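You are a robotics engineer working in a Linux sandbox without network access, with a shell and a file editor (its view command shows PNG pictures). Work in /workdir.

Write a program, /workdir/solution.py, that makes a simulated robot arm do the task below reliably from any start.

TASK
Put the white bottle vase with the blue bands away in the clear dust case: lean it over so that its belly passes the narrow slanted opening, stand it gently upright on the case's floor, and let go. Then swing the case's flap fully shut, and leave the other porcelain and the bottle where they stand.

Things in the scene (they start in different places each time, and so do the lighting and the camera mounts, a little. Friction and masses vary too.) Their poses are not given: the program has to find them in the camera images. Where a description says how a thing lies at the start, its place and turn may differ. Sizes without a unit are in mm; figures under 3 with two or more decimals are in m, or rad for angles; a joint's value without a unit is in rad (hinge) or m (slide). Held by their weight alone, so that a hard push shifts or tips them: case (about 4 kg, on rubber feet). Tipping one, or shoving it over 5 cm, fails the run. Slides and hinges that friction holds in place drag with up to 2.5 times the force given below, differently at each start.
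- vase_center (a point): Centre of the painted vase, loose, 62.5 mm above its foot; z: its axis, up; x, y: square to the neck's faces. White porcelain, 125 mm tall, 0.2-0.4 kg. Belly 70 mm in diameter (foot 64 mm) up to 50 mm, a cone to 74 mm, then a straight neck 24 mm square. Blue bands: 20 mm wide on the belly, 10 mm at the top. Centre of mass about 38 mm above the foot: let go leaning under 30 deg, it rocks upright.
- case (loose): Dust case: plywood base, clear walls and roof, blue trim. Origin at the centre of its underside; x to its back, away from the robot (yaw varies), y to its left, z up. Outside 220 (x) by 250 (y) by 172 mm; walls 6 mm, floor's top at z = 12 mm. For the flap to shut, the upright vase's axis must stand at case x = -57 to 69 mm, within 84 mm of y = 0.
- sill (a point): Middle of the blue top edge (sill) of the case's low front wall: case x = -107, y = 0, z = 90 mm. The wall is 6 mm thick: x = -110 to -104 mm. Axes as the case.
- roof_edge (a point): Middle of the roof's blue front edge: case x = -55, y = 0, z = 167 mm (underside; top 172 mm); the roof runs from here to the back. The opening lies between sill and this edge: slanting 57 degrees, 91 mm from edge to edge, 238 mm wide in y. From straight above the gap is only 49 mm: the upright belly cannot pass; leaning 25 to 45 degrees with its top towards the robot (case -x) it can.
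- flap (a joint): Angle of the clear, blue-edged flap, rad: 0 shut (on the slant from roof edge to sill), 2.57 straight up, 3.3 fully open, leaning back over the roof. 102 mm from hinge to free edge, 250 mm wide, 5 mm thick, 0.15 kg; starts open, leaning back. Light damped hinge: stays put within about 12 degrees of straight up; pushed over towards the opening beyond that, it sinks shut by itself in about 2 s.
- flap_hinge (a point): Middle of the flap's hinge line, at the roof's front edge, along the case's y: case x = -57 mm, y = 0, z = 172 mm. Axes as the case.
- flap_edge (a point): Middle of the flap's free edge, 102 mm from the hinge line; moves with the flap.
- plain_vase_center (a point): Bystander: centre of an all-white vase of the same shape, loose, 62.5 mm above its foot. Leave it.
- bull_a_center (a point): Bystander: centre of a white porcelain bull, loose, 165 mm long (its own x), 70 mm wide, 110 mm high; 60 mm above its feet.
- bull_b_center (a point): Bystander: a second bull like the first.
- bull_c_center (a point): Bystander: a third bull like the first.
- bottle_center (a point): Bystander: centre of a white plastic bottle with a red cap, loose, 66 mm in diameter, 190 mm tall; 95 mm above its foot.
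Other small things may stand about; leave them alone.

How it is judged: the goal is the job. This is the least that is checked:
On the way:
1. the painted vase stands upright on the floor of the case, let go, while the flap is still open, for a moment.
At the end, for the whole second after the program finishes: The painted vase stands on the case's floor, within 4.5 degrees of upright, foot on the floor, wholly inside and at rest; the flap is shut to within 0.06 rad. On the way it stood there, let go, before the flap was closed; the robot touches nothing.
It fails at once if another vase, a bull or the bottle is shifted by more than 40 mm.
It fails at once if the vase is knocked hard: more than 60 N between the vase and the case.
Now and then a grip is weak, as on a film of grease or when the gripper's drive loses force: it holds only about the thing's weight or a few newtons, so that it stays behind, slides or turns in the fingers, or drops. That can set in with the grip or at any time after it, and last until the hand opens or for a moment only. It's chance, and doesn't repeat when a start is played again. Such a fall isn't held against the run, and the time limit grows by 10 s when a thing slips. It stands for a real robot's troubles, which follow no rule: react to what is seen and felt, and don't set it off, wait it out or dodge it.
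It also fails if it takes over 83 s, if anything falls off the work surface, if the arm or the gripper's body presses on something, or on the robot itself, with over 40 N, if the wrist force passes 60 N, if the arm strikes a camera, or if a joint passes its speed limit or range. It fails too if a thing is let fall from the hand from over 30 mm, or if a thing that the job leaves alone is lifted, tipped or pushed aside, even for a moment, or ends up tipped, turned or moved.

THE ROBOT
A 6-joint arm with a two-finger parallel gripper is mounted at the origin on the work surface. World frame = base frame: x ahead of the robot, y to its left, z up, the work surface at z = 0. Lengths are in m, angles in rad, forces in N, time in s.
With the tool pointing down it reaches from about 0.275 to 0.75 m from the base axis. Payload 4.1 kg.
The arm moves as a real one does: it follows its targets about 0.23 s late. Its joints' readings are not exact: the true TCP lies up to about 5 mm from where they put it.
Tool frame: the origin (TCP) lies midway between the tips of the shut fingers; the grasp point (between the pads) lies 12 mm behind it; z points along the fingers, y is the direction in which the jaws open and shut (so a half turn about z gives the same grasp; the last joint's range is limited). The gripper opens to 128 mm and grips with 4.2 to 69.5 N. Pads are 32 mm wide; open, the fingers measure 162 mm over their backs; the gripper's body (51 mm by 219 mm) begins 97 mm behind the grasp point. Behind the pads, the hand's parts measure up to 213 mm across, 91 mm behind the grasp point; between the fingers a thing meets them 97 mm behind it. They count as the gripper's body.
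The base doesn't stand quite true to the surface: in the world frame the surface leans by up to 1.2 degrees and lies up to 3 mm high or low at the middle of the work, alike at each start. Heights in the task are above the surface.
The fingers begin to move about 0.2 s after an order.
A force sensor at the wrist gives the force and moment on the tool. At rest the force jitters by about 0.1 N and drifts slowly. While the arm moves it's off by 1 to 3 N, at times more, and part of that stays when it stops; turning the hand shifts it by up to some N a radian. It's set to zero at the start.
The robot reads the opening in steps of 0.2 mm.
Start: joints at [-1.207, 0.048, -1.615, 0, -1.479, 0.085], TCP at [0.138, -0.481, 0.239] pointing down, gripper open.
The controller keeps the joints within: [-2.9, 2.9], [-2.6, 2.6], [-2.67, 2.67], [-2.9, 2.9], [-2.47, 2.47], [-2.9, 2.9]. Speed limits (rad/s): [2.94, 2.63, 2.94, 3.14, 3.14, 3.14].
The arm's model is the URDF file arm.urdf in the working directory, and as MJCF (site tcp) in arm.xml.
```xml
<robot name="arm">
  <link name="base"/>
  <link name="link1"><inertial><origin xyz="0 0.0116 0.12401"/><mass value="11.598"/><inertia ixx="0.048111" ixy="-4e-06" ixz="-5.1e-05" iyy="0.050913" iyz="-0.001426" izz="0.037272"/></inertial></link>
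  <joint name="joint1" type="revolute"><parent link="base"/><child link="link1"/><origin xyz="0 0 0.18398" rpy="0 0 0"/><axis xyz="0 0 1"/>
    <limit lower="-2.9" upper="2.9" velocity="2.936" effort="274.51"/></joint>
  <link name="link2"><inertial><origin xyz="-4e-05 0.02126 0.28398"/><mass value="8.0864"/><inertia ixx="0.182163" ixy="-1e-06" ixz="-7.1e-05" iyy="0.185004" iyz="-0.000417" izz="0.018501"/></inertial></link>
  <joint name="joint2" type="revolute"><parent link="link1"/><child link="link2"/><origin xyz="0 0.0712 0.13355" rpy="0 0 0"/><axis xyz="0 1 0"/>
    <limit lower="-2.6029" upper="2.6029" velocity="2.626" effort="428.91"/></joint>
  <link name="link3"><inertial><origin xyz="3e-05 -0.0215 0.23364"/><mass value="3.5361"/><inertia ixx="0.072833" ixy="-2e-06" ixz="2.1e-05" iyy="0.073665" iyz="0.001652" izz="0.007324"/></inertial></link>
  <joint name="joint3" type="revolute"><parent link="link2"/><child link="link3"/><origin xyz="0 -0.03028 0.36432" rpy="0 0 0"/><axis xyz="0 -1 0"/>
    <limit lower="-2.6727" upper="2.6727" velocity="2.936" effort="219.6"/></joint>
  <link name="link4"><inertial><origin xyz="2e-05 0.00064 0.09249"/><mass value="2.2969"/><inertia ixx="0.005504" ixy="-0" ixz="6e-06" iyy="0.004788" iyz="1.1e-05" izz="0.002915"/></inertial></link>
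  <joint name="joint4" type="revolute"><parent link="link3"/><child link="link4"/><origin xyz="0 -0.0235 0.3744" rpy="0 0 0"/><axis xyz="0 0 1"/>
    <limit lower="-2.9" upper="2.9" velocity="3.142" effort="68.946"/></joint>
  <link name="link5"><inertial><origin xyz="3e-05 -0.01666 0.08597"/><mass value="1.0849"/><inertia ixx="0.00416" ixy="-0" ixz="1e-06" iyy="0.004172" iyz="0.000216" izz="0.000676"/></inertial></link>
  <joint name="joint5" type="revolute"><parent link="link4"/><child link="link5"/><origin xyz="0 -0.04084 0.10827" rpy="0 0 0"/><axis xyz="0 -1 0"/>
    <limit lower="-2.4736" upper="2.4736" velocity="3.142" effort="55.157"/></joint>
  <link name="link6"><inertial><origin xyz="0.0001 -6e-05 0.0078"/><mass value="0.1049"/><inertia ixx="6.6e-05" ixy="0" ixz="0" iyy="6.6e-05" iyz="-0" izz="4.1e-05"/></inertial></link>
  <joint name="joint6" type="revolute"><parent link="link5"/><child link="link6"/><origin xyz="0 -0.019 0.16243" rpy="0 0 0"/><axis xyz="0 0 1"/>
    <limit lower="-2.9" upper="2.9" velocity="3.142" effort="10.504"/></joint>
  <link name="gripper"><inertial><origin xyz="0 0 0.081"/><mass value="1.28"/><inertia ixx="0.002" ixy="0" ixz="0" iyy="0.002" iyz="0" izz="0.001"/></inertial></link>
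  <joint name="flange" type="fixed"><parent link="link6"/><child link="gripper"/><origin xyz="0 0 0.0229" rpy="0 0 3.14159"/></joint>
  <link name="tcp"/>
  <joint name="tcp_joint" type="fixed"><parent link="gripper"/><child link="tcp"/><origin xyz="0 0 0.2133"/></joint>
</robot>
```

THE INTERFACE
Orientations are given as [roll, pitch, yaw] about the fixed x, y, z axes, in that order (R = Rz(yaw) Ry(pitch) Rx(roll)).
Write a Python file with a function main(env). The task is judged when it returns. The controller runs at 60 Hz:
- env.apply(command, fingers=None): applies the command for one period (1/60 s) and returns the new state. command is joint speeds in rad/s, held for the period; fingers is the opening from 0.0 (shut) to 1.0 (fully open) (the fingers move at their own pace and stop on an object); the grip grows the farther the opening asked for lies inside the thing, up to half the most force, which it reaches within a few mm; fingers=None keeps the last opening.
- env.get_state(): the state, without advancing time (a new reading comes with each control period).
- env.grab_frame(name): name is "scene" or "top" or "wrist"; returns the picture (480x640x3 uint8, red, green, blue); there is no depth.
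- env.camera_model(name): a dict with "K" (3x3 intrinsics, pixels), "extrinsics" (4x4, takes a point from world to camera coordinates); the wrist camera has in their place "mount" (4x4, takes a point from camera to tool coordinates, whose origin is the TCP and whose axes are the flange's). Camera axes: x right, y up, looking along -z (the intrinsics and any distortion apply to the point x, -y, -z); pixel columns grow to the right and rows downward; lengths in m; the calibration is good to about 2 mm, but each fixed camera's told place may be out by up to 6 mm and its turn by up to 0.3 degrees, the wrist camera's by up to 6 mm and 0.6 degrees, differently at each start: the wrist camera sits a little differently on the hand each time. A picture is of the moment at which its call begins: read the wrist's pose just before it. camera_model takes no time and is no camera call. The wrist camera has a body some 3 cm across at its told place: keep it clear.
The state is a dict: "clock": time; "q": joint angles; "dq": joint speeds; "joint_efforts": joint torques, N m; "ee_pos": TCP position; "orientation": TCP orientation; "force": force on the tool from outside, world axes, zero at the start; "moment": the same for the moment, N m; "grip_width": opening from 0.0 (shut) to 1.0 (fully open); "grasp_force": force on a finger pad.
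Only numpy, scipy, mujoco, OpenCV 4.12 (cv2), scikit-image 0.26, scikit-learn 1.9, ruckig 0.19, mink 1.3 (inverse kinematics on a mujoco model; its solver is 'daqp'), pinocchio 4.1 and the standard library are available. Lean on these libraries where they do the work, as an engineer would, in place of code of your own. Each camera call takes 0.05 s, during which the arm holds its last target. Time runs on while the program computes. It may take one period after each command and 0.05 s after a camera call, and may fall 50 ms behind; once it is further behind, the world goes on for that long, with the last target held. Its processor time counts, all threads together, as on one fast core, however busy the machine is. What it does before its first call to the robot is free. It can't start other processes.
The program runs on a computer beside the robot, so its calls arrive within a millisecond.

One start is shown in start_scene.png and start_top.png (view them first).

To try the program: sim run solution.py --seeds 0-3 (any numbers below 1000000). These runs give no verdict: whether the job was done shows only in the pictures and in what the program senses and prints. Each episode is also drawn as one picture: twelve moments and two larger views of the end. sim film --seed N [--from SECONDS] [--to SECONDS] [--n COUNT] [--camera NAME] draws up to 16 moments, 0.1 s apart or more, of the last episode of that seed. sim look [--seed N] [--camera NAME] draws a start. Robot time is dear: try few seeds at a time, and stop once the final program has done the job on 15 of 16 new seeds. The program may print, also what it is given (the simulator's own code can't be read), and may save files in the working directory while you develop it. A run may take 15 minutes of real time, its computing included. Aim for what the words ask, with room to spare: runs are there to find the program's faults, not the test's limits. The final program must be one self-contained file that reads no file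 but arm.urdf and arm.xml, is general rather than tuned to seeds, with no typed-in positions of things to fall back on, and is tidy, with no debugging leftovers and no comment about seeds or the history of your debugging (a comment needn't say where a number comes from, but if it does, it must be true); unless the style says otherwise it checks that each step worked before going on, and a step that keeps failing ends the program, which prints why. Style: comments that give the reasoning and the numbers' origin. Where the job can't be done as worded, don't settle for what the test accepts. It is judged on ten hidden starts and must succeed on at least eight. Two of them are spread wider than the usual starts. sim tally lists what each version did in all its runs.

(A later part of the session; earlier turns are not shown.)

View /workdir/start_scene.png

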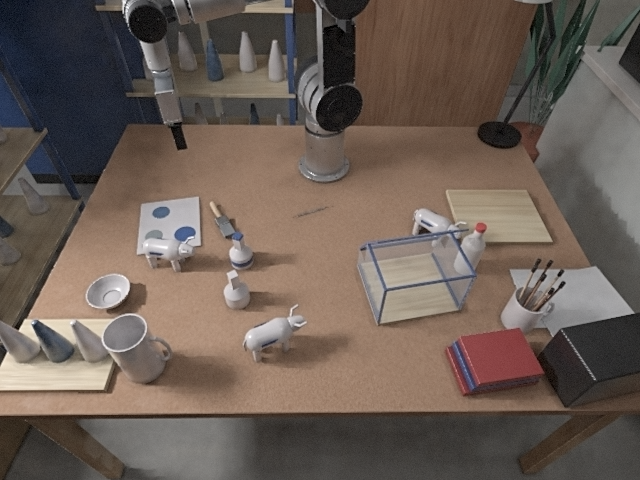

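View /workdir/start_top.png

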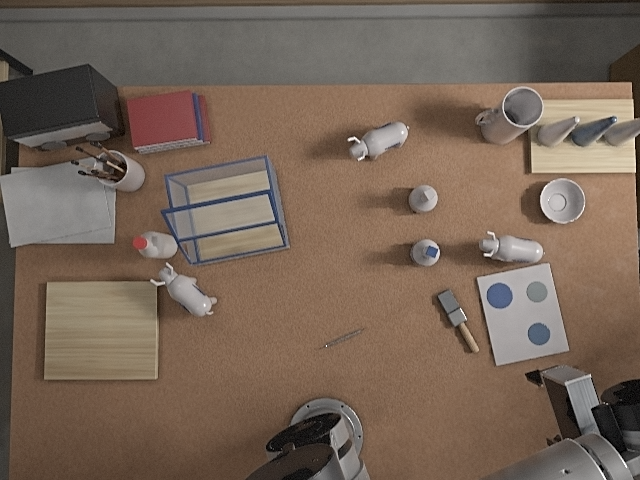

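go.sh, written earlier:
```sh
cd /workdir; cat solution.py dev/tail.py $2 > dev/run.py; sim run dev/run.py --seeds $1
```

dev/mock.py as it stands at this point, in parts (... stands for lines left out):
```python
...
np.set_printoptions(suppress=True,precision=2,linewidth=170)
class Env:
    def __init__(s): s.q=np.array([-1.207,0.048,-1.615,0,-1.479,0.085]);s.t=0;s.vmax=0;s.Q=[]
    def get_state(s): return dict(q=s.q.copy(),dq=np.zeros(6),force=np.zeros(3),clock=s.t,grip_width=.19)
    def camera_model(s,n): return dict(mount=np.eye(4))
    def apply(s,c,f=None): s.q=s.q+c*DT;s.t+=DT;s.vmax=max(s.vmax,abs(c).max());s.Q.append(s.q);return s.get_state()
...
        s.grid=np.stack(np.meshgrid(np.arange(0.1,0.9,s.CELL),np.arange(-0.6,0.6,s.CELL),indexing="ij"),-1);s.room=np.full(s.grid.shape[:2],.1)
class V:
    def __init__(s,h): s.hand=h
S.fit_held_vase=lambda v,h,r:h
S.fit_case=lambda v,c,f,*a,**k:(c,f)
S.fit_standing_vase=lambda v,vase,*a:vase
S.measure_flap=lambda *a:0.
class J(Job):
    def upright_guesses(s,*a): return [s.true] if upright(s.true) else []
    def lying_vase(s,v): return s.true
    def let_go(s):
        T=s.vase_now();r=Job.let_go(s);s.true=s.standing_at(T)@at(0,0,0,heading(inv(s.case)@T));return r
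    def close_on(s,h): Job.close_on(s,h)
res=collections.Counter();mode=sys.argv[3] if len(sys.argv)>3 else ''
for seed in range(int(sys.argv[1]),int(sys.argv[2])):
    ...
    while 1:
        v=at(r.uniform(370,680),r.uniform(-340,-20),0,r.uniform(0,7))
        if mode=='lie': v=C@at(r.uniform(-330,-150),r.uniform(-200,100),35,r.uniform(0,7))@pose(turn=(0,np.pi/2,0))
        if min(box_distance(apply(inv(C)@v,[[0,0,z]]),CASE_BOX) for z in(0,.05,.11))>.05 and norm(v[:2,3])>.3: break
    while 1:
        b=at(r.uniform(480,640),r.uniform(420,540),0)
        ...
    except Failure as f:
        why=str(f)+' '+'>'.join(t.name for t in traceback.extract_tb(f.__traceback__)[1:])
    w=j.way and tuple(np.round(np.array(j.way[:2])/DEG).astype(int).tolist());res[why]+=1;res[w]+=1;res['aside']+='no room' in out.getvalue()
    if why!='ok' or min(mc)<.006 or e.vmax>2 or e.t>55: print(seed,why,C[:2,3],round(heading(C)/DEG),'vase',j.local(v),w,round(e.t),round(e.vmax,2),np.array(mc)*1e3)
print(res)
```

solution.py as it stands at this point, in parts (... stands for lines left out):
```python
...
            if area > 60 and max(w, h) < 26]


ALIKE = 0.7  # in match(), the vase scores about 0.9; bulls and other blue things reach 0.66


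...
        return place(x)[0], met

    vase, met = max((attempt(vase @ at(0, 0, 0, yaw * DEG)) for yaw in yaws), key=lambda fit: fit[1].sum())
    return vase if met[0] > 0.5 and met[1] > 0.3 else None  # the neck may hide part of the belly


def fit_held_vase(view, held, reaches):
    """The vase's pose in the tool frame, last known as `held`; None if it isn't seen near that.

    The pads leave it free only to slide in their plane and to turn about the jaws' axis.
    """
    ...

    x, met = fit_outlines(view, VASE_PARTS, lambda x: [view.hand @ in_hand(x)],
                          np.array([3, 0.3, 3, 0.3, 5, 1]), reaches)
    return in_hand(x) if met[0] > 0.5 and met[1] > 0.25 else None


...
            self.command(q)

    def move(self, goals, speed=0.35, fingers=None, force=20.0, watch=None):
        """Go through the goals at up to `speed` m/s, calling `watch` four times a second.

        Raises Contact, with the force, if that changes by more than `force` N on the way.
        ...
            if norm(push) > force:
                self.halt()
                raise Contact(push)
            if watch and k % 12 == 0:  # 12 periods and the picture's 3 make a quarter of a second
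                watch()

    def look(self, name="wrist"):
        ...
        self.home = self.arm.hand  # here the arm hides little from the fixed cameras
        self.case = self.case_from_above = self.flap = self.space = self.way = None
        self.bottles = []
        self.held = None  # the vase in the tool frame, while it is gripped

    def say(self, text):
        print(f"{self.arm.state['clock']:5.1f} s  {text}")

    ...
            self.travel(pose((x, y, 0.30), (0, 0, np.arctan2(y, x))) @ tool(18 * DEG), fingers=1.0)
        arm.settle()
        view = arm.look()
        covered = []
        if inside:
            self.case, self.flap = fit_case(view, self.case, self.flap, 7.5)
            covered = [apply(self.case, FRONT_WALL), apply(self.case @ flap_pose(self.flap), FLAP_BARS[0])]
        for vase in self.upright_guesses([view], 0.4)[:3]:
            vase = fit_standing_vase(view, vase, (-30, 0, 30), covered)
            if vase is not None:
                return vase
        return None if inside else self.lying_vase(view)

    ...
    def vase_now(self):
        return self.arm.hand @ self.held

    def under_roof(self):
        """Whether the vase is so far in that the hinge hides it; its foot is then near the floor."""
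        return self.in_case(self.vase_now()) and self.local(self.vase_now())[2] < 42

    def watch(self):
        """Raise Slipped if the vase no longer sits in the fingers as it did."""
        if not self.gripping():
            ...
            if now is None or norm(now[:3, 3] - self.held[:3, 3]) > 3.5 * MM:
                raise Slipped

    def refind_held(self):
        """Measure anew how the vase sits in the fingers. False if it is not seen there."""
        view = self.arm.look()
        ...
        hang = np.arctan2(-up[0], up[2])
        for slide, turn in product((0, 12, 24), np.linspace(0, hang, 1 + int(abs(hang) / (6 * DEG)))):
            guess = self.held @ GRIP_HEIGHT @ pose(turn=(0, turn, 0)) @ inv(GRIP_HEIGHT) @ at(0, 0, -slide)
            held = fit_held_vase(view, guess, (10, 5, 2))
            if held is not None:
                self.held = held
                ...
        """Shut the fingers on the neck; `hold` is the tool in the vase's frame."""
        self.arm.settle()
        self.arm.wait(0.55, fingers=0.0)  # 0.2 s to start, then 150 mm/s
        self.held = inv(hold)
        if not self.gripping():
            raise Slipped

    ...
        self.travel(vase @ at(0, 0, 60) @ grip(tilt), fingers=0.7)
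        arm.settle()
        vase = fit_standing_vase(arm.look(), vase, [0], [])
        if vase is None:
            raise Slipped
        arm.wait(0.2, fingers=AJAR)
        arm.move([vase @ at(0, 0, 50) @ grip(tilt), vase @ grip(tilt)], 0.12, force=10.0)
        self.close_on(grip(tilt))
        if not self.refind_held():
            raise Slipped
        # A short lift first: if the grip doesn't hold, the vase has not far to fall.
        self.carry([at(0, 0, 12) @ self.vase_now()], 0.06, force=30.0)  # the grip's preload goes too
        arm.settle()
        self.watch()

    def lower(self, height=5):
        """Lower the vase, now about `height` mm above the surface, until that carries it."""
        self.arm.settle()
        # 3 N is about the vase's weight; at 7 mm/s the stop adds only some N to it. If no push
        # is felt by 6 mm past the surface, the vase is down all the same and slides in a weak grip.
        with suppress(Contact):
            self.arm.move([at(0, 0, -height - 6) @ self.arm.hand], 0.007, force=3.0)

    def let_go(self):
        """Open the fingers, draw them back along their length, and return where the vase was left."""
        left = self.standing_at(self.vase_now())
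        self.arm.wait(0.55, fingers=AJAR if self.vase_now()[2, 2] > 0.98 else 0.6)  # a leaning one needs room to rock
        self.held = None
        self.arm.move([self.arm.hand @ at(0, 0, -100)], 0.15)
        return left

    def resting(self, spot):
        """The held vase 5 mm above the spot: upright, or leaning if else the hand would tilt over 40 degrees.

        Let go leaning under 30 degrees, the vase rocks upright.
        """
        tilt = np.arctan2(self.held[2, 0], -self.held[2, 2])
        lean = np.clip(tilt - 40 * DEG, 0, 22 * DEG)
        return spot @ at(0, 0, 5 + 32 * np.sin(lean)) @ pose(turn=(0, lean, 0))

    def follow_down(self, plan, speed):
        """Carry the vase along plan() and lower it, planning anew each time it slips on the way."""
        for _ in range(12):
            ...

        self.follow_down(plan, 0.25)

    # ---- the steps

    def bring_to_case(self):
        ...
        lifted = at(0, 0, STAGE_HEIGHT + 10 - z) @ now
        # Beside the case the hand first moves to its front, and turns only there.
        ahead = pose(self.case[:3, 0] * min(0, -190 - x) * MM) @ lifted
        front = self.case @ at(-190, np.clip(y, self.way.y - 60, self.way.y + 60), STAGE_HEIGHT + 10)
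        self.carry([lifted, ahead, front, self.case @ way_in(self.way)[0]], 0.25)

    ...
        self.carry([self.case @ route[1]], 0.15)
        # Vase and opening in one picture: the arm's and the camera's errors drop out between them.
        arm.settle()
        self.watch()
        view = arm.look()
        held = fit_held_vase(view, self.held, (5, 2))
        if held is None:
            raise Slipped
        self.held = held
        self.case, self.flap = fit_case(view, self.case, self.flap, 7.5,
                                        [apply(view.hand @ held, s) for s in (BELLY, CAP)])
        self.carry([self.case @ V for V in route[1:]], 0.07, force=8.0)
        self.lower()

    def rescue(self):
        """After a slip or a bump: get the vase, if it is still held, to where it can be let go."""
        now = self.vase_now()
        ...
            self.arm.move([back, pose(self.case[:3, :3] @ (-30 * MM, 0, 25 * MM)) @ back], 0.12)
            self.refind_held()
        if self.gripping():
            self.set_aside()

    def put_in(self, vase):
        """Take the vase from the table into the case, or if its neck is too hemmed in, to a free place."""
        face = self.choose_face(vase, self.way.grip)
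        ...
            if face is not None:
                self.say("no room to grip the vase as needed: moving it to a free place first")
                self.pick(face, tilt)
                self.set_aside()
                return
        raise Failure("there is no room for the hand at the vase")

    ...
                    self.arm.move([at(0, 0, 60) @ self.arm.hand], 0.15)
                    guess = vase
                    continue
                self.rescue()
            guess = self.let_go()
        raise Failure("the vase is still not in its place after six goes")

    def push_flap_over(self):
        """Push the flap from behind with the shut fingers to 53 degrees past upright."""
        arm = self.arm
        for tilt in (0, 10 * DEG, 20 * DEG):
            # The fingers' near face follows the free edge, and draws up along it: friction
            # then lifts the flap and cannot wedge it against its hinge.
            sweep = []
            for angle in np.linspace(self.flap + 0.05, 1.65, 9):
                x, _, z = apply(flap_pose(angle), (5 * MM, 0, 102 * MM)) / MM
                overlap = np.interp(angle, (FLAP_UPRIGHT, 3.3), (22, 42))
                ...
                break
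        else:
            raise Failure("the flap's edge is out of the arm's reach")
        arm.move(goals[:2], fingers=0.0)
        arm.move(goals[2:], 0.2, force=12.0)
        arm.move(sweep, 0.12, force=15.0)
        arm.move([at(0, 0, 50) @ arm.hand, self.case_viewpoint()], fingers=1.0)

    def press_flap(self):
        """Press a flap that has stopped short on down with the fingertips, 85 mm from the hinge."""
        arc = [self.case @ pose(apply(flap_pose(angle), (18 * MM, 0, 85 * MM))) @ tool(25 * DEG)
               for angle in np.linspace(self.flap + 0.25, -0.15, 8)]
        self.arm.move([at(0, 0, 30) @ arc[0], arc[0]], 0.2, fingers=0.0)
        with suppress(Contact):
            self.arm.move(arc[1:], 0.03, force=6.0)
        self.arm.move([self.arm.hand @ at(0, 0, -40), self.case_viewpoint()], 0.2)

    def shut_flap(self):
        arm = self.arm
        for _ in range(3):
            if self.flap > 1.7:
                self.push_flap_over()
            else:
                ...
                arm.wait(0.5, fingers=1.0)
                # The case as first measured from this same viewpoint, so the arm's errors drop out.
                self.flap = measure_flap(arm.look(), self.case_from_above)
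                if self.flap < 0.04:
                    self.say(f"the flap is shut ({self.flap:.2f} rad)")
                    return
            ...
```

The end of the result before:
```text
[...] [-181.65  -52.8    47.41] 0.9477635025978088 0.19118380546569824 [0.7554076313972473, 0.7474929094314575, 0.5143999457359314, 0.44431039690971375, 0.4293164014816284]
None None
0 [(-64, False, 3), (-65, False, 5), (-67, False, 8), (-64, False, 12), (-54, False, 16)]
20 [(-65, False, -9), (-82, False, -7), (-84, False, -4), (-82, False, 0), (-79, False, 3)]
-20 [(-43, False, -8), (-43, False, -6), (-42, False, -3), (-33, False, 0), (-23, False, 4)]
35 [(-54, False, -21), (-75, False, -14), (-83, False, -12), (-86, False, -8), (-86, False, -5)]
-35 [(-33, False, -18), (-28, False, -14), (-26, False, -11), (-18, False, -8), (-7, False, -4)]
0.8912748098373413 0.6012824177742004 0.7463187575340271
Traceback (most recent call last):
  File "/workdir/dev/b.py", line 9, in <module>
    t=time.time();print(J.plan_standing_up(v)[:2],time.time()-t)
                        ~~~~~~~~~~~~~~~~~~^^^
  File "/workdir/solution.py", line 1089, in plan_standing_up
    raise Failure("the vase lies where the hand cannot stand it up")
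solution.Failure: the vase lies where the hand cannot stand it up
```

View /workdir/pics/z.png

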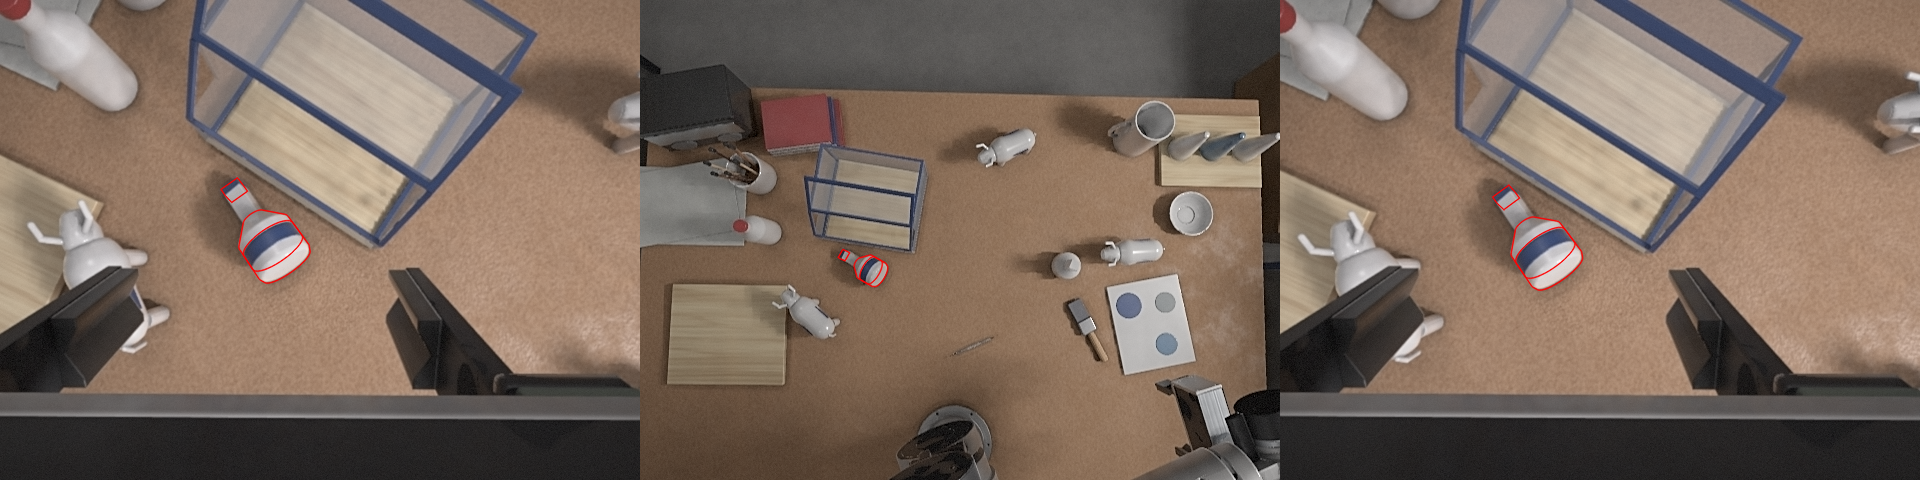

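```bash
cd /workdir; python - <<'E'
exec(open('dev/ed.py').read())
rep("ALIKE = 0.7  # in match(), the vase scores about 0.9; bulls and other blue things reach 0.66","ALIKE = 0.8  # in match(), the vase scores about 0.9; other things, or the vase otherwise posed, 0.6 to 0.8")
save()
E
cat > dev/inj2.py <<'E'

def standing_x(t): return -59.
_sf=Job.shut_flap
def _s2(s):
    _sf(s);s.flap=0.1;s.press_flap();s.arm.wait(.5,fingers=1.);print('after press',measure_flap(s.arm.look(),s.case_from_above))
Job.shut_flap=_s2
E
bash dev/go.sh 5 dev/inj2.py
echo "dict(when=lambda x,y,z,l:z>130 and x<-185 and y>-330,dur=.5,w=28)" > dev/inj.txt; bash dev/go.sh 2,11,13 dev/inj.py
```

```text
seed 5: stopped at 44.83 s: the force at the wrist passed 60 N (44.83 s, 0.47 s of it while the program computed)
  peaks (forces smoothed over 0.04 s; joint_speed as a share of its limit): {'wrist_N': 60.67, 'joint_speed': 0.53}
  printed:
      3.5 s  the vase will lean 36 degrees, gripped at 26
     35.2 s  the vase stands in the case at x = -41, y = 1 mm
     41.8 s  the flap is shut (-0.01 rad)
seed 5 drawn, picture: /workdir/pics/film_22_5.png
1 run
seed 2: ran (31.25 s, 0.8 s of it while the program computed)
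  peaks (forces smoothed over 0.04 s; joint_speed as a share of its limit): {'wrist_N': 6.62, 'joint_speed': 0.5}
  printed:
      3.5 s  the vase will lean 36 degrees, gripped at 26
     10.5 s  the vase slipped
    INJECT [-189. -327.  145.] 25.0
     25.3 s  the vase slipped
     29.5 s  the vase has fallen over
    Stopped: the vase lies where the hand cannot stand it up
    rec 11
seed 11: ran (58.33 s, 0.72 s of it while the program computed)
  peaks (forces smoothed over 0.04 s; joint_speed as a share of its limit): {'wrist_N': 7.83, 'joint_speed': 0.56}
  printed:
      3.5 s  the vase will lean 36 degrees, gripped at 26
    INJECT [-190. -328.  145.] 13.2
     13.5 s  the vase slipped
     17.5 s  the vase has fallen over
     50.0 s  the vase stands in the case at x = -50, y = 0 mm
     56.4 s  the flap is shut (-0.01 rad)
    rec 13
seed 13: ran (66.42 s, 0.93 s of it while the program computed)
  peaks (forces smoothed over 0.04 s; joint_speed as a share of its limit): {'wrist_N': 10.01, 'joint_speed': 0.59}
  printed:
      3.0 s  the vase will lean 36 degrees, gripped at 26
    INJECT [-188. -326.  145.] 12.7
     13.1 s  the vase slipped
     19.5 s  the vase slipped
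     22.6 s  the vase has fallen over
     57.5 s  the vase stands in the case at x = -48, y = 46 mm
     64.4 s  the flap is shut (0.00 rad)
    rec 12
seed 2 drawn, picture: /workdir/pics/film_25_2.png
seed 11 drawn, picture: /workdir/pics/film_25_11.png
seed 13 drawn, picture: /workdir/pics/film_25_13.png
3 run
```

```bash
cd /workdir; python dev/show.py 11 3 | sed -n 7,14p; python dev/show.py 11 -q 8 -1 -2 >/dev/null; cp pics/z.png pics/z1.png; python dev/show.py 12 -q | cut -c1-150; python - <<'E'
import pickle
F=pickle.load(open('/workdir/data/r_12.pkl','rb'))['frames'];print([(i,round(f[2]['clock'],1)) for i,f in enumerate(F)][14:34])
E
python dev/show.py 12 -q 19 20 21 22 23 24 25 26 27 >/dev/null; python -c "
import cv2,numpy as np;cv2.imwrite('/workdir/pics/z.png',np.vstack([cv2.imread(f'/workdir/pics/z{k}.png') for k in (1,'')]))"
```

View /workdir/pics/z.png

```text
6 9.8 fit_held_vase tcp [ 0.46 -0.   85.38] tilt 26.2 foot [  87.13 -454.27    4.25] w 23.8 g 20 F [-0.8  -0.75  1.82] [1. 1.] 14ms
7 10.0 fit_held_vase tcp [ 0.35 -0.01 84.91] tilt 26.0 foot [  87.19 -454.29    4.12] w 23.8 g 6 F [-0.2  -0.12  0.58] [1.   0.95] 7ms
8 10.3 fit_held_vase tcp [-0.85 -0.01 86.06] tilt 25.8 foot [  87.15 -454.32    3.73] w 23.8 g 6 F [ 0.14 -0.24 -0.99] [1. 1.] 5ms
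9 10.5 fit_held_vase tcp [ 0.73 -0.01 93.33] tilt 26.2 foot [  86.88 -454.31    5.58] w 23.8 g 6 F [ 0.13  0.74 -0.39] [1. 1.] 9ms
10 17.4 fit_standing_vase [ 650.87 -232.99    3.35] up[-1.17  0.81] incase [  88.88 -453.44    2.62] [0.25 1.  ] 43ms
11 19.0 fit_standing_vase [ 650.22 -233.35    4.38] up[-1.02  0.65] incase [  88.3  -453.88    3.66] [1. 1.] 13ms
12 21.0 fit_held_vase tcp [ 0.46  0.05 85.4 ] tilt 26.1 foot [  88.17 -453.94    4.24] w 23.8 g 35 F [-1.78  1.13  6.43] [1. 1.] 10ms
13 21.3 fit_held_vase tcp [ 0.45  0.06 85.42] tilt 26.1 foot [  88.17 -453.96    4.22] w 23.8 g 35 F [-1.86  1.14  6.38] [1. 1.] 9ms
1 0.1 find_case  None 84ms
2 3.0 calibrate_mount [ 1.51 -1.94  3.5 ] [1.   1.   1.   0.96 1.   1.  ] 19ms
3 3.0 find_flap [3.29 0.75]  11ms
3 3.0 fit_case [602.91  88.27   4.4 ] up[-0.88 -0.04] yaw -2.7 flap 3.28 [0.95 1.   0.5  1.   1.   1.   0.98 0.77 1.  ] 64ms
4 5.5 fit_standing_vase [ 495.44 -311.26    3.47] up[-1.17  0.8 ] incase [ -88.4  -404.17    1.02] [1. 1.] 36ms
5 7.8 fit_standing_vase [ 493.54 -312.87    2.6 ] up[-1.    1.03] incase [ -90.23 -405.87    0.17] [1. 1.] 12ms
23 16.9 fit_standing_vase [331.5  -89.13   0.4 ] up[-1.25  0.1 ] incase [-262.72 -190.07    0.31] [0.12 0.56] 87ms
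24 19.5 fit_standing_vase  [0.33 0.25] 25ms
25 22.6 fit_standing_vase  [0.06 0.28] 52ms
25 22.6 fit_standing_vase  [0.28 0.05] 52ms
26 35.8 fit_standing_vase [ 355.07 -110.14    0.25] up[-1.29  0.57] incase [-238.19 -209.94   -0.19] [0.38 1.  ] 64ms
27 38.8 fit_standing_vase [ 353.42 -113.02   -2.27] up[-1.17  0.99] incase [-239.73 -212.9    -2.68] [0.85 1.  ] 13ms
56 48.1 fit_case [599.82  89.14   0.05] up[-0.91 -0.12] yaw -2.6 flap 3.30 [0.96 1.   0.62 0.53 0.62 0.65 0.83 1.   0.61] 48ms
68 57.5 fit_case [599.53  89.35   0.29] up[-0.93 -0.18] yaw -2.6 flap 3.31 [0.94 1.   0.5  0.44 0.13 0.6  0.82 1.   0.61] 40ms
68 57.5 fit_standing_vase [553.07 137.15  10.  ] up[-0.16 -0.22] incase [-48.43  45.68  10.31] [0.71 0.52] 52ms
frames 70
[(14, 11.9), (15, 12.1), (16, 12.4), (17, 12.6), (18, 12.9), (19, 13.1), (20, 13.2), (21, 13.4), (22, 13.5), (23, 16.9), (24, 19.5), (25, 22.6), (26, 35.8), (27, 38.8), (28, 40.8), (29, 41.0), (30, 41.3), (31, 41.5), (32, 41.9), (33, 42.1)]
```

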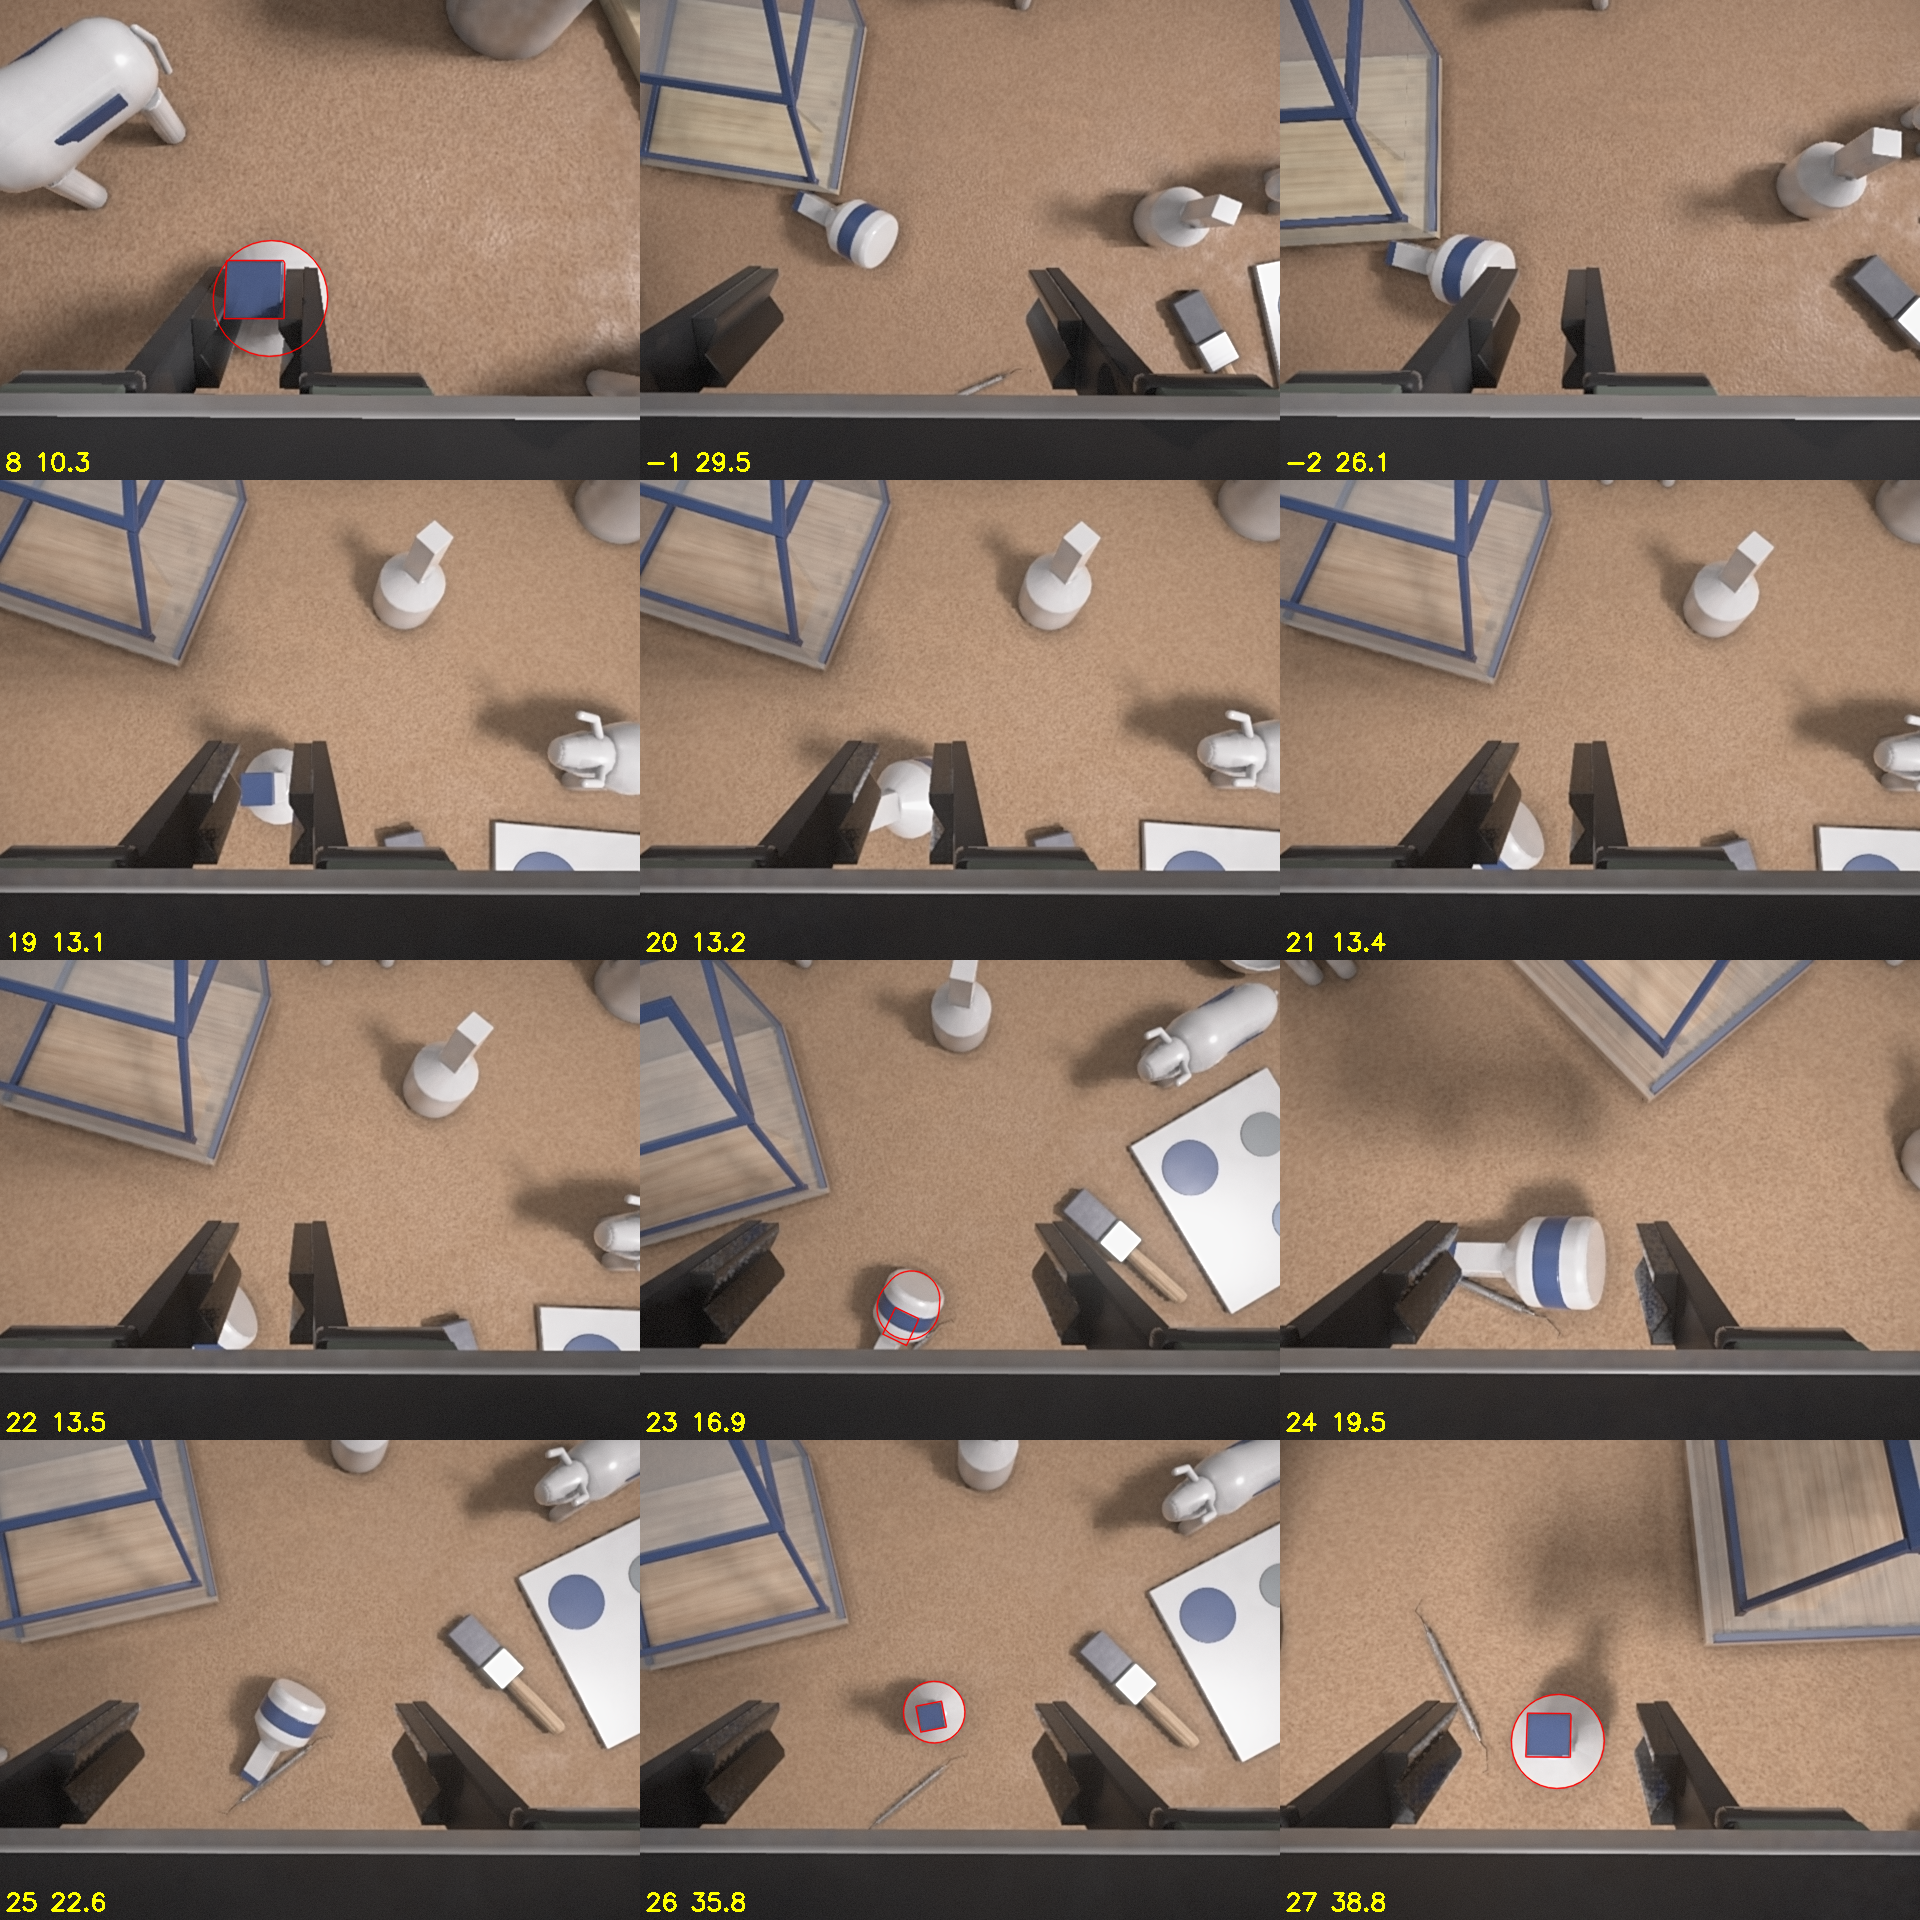

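```bash
cd /workdir; python - <<'E'
exec(open('dev/ed.py').read())
rep('''            if watch and k % 12 == 0:  # 12 periods and the picture's 3 make a quarter of a second
                watch()''','''            if watch:
                watch(k)''')
rep("calling `watch` four times a second.","calling watch(period) all along.")
rep('''def fit_held_vase(view, held, reaches):
    """The vase's pose in the tool frame, last known as `held`; None if it isn't seen near that.
''','''def fit_held_vase(view, held, reaches, tracking=True):
    """The vase's pose in the tool frame, last known as `held`; None if it isn't seen near that.
''')
rep('''    return in_hand(x) if met[0] > 0.5 and met[1] > 0.25 else None''','''    # While tracking, one clear part will do: glare can wash out the cap, a white background the belly.
    seen = (met[0] > 0.5 and met[1] > 0.25) or (tracking and met.max() > 0.75)
    return in_hand(x) if seen else None''')
rep("held = fit_held_vase(view, guess, (10, 5, 2))","held = fit_held_vase(view, guess, (10, 5, 2), tracking=False)")
rep("return vase if met[0] > 0.5 and met[1] > 0.3 else None  # the neck may hide part of the belly","# In the case it is seen from the side, where the neck hides part of the belly's outline.\n    return vase if met[0] > 0.5 and met[1] > (0.3 if covered else 0.6) else None")
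cut("        covered = []\n","            vase = fit_standing_vase(view, vase, (-30",'''        covered = []
        if inside:
            with suppress(Failure):  # if the opening is blocked, the case's last pose will do
                self.case, self.flap = fit_case(view, self.case, self.flap, 7.5)
            covered = [apply(self.case, FRONT_WALL), apply(self.case @ flap_pose(self.flap), FLAP_BARS[0])]
        # The guess is tried too, in case glare has washed the blue out.
        for vase in self.upright_guesses([view], 0.4)[:3] + [match(view, self.standing_at(guess), 20)[1]]:
''')
cut("    def watch(self)","    def refind_held",'''    def watch(self, period=0):
        """Raise Slipped if the grip has weakened, or if the vase no longer sits in it as it did."""
        if not self.gripping() or (self.trust_grip and self.arm.state["grasp_force"] < 20):  # normally 35 N
            raise Slipped
        if period % 12 or self.under_roof():  # 12 periods and the picture's 3 make a quarter of a second
            return
        for _ in range(2):  # a second picture rules out a chance edge in the background
            now = fit_held_vase(self.arm.look(), self.held, (5, 2))
            # The foot shows both sliding and turning; a firm grip keeps it within 1 mm.
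            if now is not None and norm(now[:3, 3] - self.held[:3, 3]) < 3.5 * MM:
                return
        raise Slipped

''')
rep("        self.held = None  # the vase in the tool frame, while it is gripped\n","        self.held = None  # the vase in the tool frame, while it is gripped\n        self.trust_grip = True  # until it has slipped once\n")
rep("        self.held = inv(hold)\n","        self.held, self.trust_grip = inv(hold), True\n")
rep('''        if not self.refind_held():
            raise Slipped
        # A short lift''','''        self.held = self.measure_held(arm.look())
        # A short lift''')
rep('''        self.watch()
        view = arm.look()
        held = fit_held_vase(view, self.held, (5, 2))
        if held is None:
            raise Slipped
        self.held = held
''','''        self.watch()
        view = arm.look()
        self.held = self.measure_held(view)
''')
rep("apply(view.hand @ held, s)","apply(view.hand @ self.held, s)")
rep('''    def refind_held''','''    def measure_held(self, view):
        held = fit_held_vase(view, self.held, (8, 4, 2))
        if held is None:
            raise Slipped
        return held

    def refind_held''')
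rep("self.carry([self.case @ V for V in route[1:]], 0.07, force=8.0)","self.carry([self.case @ V for V in route[1:]], 0.06, force=8.0)")
cut("    def lower(self","    def resting",'''    def lower(self, height=5):
        """Lower the vase, now up to about `height` mm above the surface, until that carries it.

        The arm is stiff and stops late: it presses by roughly 1.3 N for each mm/s, hence the crawl.
        """
        self.arm.settle()
        # 3 N is about the vase's weight. If no push is felt by 6 mm past the surface,
        # the vase is down all the same and slides in a weak grip.
        with suppress(Contact):
            self.arm.move([at(0, 0, -height - 6) @ self.arm.hand], 0.007 if height <= 5 else 0.012, force=3.0)

    def let_go(self):
        """Open the fingers, draw them back along their length, and return where the vase was left."""
        arm, vase = self.arm, self.vase_now()
        arm.wait(0.55, fingers=AJAR if vase[2, 2] > 0.98 else 0.6)  # a leaning one needs room to rock
        self.held = None
        for back in (100, 60, 30, 0):  # a far-tilted hand may lack the room, and rises instead
            goals = [arm.hand @ at(0, 0, -back), at(0, 0, 100 - back) @ arm.hand @ at(0, 0, -back)]
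            if arm.plan(goals) is not None:
                break
        arm.move(goals, 0.15)
        return self.standing_at(vase)

''')
cut("    def follow_down","    # ---- the steps",'''    def follow_down(self, plan, speed, known):
        """Carry the vase along plan() and lower it, planning anew each time it slips on the way.

        While its place in the fingers is not `known`, it may hang 30 mm lower than believed.
        """
        for _ in range(12):
            spare = 3 if known else 30
            *over, down = plan()
            try:
                self.arm.move([V @ inv(self.held) for V in over + [at(0, 0, spare) @ down]], speed, force=7.0,
                              watch=self.watch if known else None)
                break
            except Contact:
                return
            except Slipped:
                if not self.gripping():
                    return
                known = self.refind_held()
        if self.gripping():
            self.lower(self.height())

    def free_place(self):
        """The nearest place on the table where the held vase can be stood and gripped again."""
        yaw = at(0, 0, 0, heading(inv(self.case) @ self.arm.hand))
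        for spot in (spot @ yaw for spot in self.free_spots(self.vase_now())):
            hand = self.resting(spot) @ inv(self.held)
            if (self.has_room(hand) and self.reach(at(0, 0, -16) @ hand) is not None
                    and self.choose_face(spot, self.way.grip) is not None):
                return spot
        raise Failure("there is no free place to stand the vase")

    def set_aside(self, spot, known=True):
        """Stand the vase on this place of the table, to be gripped afresh."""
        def plan():
            now, down = self.vase_now(), self.resting(spot)
            if norm((now - spot)[:2, 3]) < 20 * MM:
                return [down]
            rise = max(0.0, STAGE_HEIGHT * MM - now[2, 3])
            return [pose((0, 0, rise)) @ now, pose((0, 0, now[2, 3] + rise - down[2, 3])) @ down, down]

        self.follow_down(plan, 0.25, known)

''')
rep('''    def under_roof(self)''','''    def height(self):
        """Of the held vase's foot above the surface below it, mm."""
        return (self.vase_now()[2, 3] - self.standing_at(self.vase_now())[2, 3]) / MM

    def under_roof(self)''')
cut("    def rescue(self)","    def put_in",'''    def rescue(self, origin):
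        """After a slip or a bump: get the vase, picked up at `origin`, to where it can be let go."""
        self.trust_grip = False
        if not self.gripping():
            return
        if self.height() < 30:
            self.lower(self.height())
            return
        known = self.refind_held()
        now = self.vase_now()
        x, y, z = self.local(now)
        if self.in_case(now) and z < 95 and x > -75:
            # The foot is in behind the sill: going on is safer than pulling the belly out again.
            x = standing_x(self.way.grip)
            self.follow_down(lambda: [self.resting(self.case @ at(x, y, FLOOR))], 0.05, known)
        elif norm((now - origin)[:2, 3]) < 15 * MM:
            self.set_aside(self.standing_at(origin) @ at(0, 0, 0, heading(inv(self.case) @ self.arm.hand)), known)
        else:
            if abs(y) < 125 and x > -135:
                # Take the hand back the way it came, whatever the vase does meanwhile.
                stage, entry = (self.case @ V @ grip(self.way.grip) for V in way_in(self.way)[:2])
                with suppress(Contact):
                    self.arm.move([entry, stage] if x > -95 else [stage], 0.12, force=12.0)
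                known = self.refind_held()
            if self.gripping():
                self.set_aside(self.free_place(), known)

''')
rep("self.rescue()","self.rescue(vase)")
rep("                self.set_aside()\n                return\n        raise","                self.set_aside(self.free_place())\n                return\n        raise")
rep('''        if vase is None:
            raise Slipped
        arm.wait(0.2''','''        if vase is None:
            raise Slipped  # it is not standing where it was seen
        arm.wait(0.2''')
s=s.replace("-190 - x","-210 - x").replace("at(-190, np.clip","at(-210, np.clip")
rep("np.linspace(self.flap + 0.05, 1.65, 9)","np.linspace(3.35, 1.65, 10)")
rep("to 53 degrees past upright.","from fully open to 53 degrees past upright.")
rep("Push the flap from behind with the shut fingers from","Push the flap from behind with the shut fingers, from")
cut("    def press_flap","    def shut_flap",'''    def press_flap(self):
        """Press a flap that has stopped short on down with the fingertips, 85 mm from the hinge."""
        def pressing(angle):
            return self.case @ pose(apply(flap_pose(angle), (18 * MM, 0, 85 * MM))) @ tool(25 * DEG)

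        arc = [pressing(angle) for angle in np.linspace(self.flap + 0.3, 0.08, 8)]
        self.arm.move([at(0, 0, 30) @ arc[0], arc[0]], 0.2, fingers=0.0)
        with suppress(Contact):
            self.arm.move(arc[1:], 0.03, force=6.0)
            self.arm.move([pressing(-0.15)], 0.006, force=4.0)  # a crawl, as the flap meets the sill
        self.arm.move([self.arm.hand @ at(0, 0, -40), self.case_viewpoint()], 0.2)

''')
rep("self.flap < 0.04","self.flap < 0.025")
rep("        arm.move(goals[:2], fingers=0.0)","        arm.move(goals[:2], fingers=0.0)")
save()
s=open('dev/mock.py').read()
s=s.replace("grip_width=.19)","grip_width=s.w,grasp_force=35)").replace("s.Q=[]","s.Q=[];s.w=.19").replace("lambda v,h,r:h","lambda v,h,*a,**k:h").replace("S.measure_flap=","S.match=lambda v,g,*a:(1,g)\nS.measure_flap=")
s=s.replace("    def close_on(s,h): Job.close_on(s,h)",'''    n=0;at_n=-1
    def close_on(s,h): s.arm.env.w=.19;Job.close_on(s,h)
    def watch(s,k=0):
        s.n+=1
        if s.n==s.at_n:
            s.where=s.local(s.vase_now())
            if s.n%3==0: s.arm.env.w=0.;s.lost=True
            elif s.n%3==1: up=s.vase_now()[2,:3];s.held=s.held@GRIP_HEIGHT@pose(turn=(0,np.arctan2(-up[0],up[2])*.7,0))@inv(GRIP_HEIGHT)@at(0,0,-10)
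            raise Slipped
        Job.watch(s,k)''')
s=s.replace("s.true=s.standing_at(T)@at(0,0,0,heading(inv(s.case)@T));return r","s.true=s.standing_at(T)@at(0,0,0,heading(inv(s.case)@T));x,y,_=s.local(s.true)\n        if abs(y)<170 and -150<x<-66: s.true=s.case@at(-170,y,0)\n        return r")
s=s.replace("        if min(box_d","        if mode=='wall': v=C@at(r.uniform(-150,80),r.uniform(-215,-175),0,r.uniform(0,7))\n        if min(box_d")
s=s.replace("    mc=[1,1]","    if mode=='slip': j.at_n=r.integers(1,720)\n    j.where=None\n    mc=[1,1]").replace("print(seed,why,","print(seed,why,j.where,").replace("e.t>55","e.t>65")
open('dev/mock.py','w').write(s)
E
export OPENBLAS_NUM_THREADS=1; python dev/mock.py 0 120 slip > data/m0.txt 2>&1 & python dev/mock.py 120 240 slip > data/m1.txt 2>&1 & python dev/mock.py 0 120 wall > data/m2.txt 2>&1 & python dev/mock.py 300 420  > data/m3.txt 2>&1; wait; cat data/m?.txt
```

```text
21 ok [-31.92  36.56  68.77] [0.69 0.19] 13 vase [-102.5  -378.89    0.  ] (26, 36) 34 1.99 [  5.67 131.16]
67 ok [-32.2  -37.37  62.71] [0.61 0.04] 4 vase [-129.23 -272.04    0.  ] (26, 36) 32 1.98 [ -1.79 376.94]
117 ok [-31.29 -40.3   68.83] [0.71 0.05] 8 vase [-262.83 -128.66    0.  ] (26, 36) 30 1.99 [ -2.48 347.41]
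Counter({'ok': 120, (26, 36): 117, (23, 34): 2, (18, 29): 1, 'aside': 0})
158 ok [-33.3   44.01  49.08] [0.72 0.24] 8 vase [-113.02 -459.16    0.  ] (26, 36) 35 1.98 [  5.2  113.19]
Counter({'ok': 120, (26, 36): 117, (23, 34): 3, 'aside': 1})
4 there is no room for the hand at the vase stow_vase>put_in None [0.72 0.16] 26 vase [  50.48 -193.24    0.  ] (26, 36) 4 1.5 [141.3  337.33]
7 there is no room for the hand at the vase stow_vase>put_in None [0.66 0.28] 16 vase [  33.33 -196.28    0.  ] (26, 36) 4 1.23 [142.86 194.84]
13 there is no room for the hand at the vase stow_vase>put_in None [0.7  0.27] 18 vase [  59.39 -175.61    0.  ] (26, 36) 4 1.51 [141.25 196.54]
21 there is no room for the hand at the vase stow_vase>put_in None [0.69 0.19] 13 vase [  70.4  -187.96    0.  ] (26, 36) 4 1.47 [141.15 341.77]
31 there is no room for the hand at the vase stow_vase>put_in None [0.71 0.02] 12 vase [  75.09 -202.91    0.  ] (26, 36) 4 1.5 [140.85 455.33]
74 there is no room for the hand at the vase stow_vase>put_in None [0.71 0.16] 12 vase [  72.87 -183.88    0.  ] (26, 36) 4 1.5 [141.15 323.21]
76 ok None [0.69 0.31] 12 vase [ -98.66 -201.01    0.  ] (18, 29) 38 1.95 [18.05  4.8 ]
101 there is no room for the hand at the vase stow_vase>put_in None [0.72 0.11] 17 vase [  73.83 -206.02    0.  ] (26, 36) 4 1.5 [126.17 362.59]
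Counter({(26, 36): 117, 'ok': 113, 'there is no room for the hand at the vase stow_vase>put_in': 7, 'aside': 5, (23, 34): 2, (18, 29): 1})
Counter({'ok': 120, (26, 36): 119, (23, 34): 1, 'aside': 0})
```

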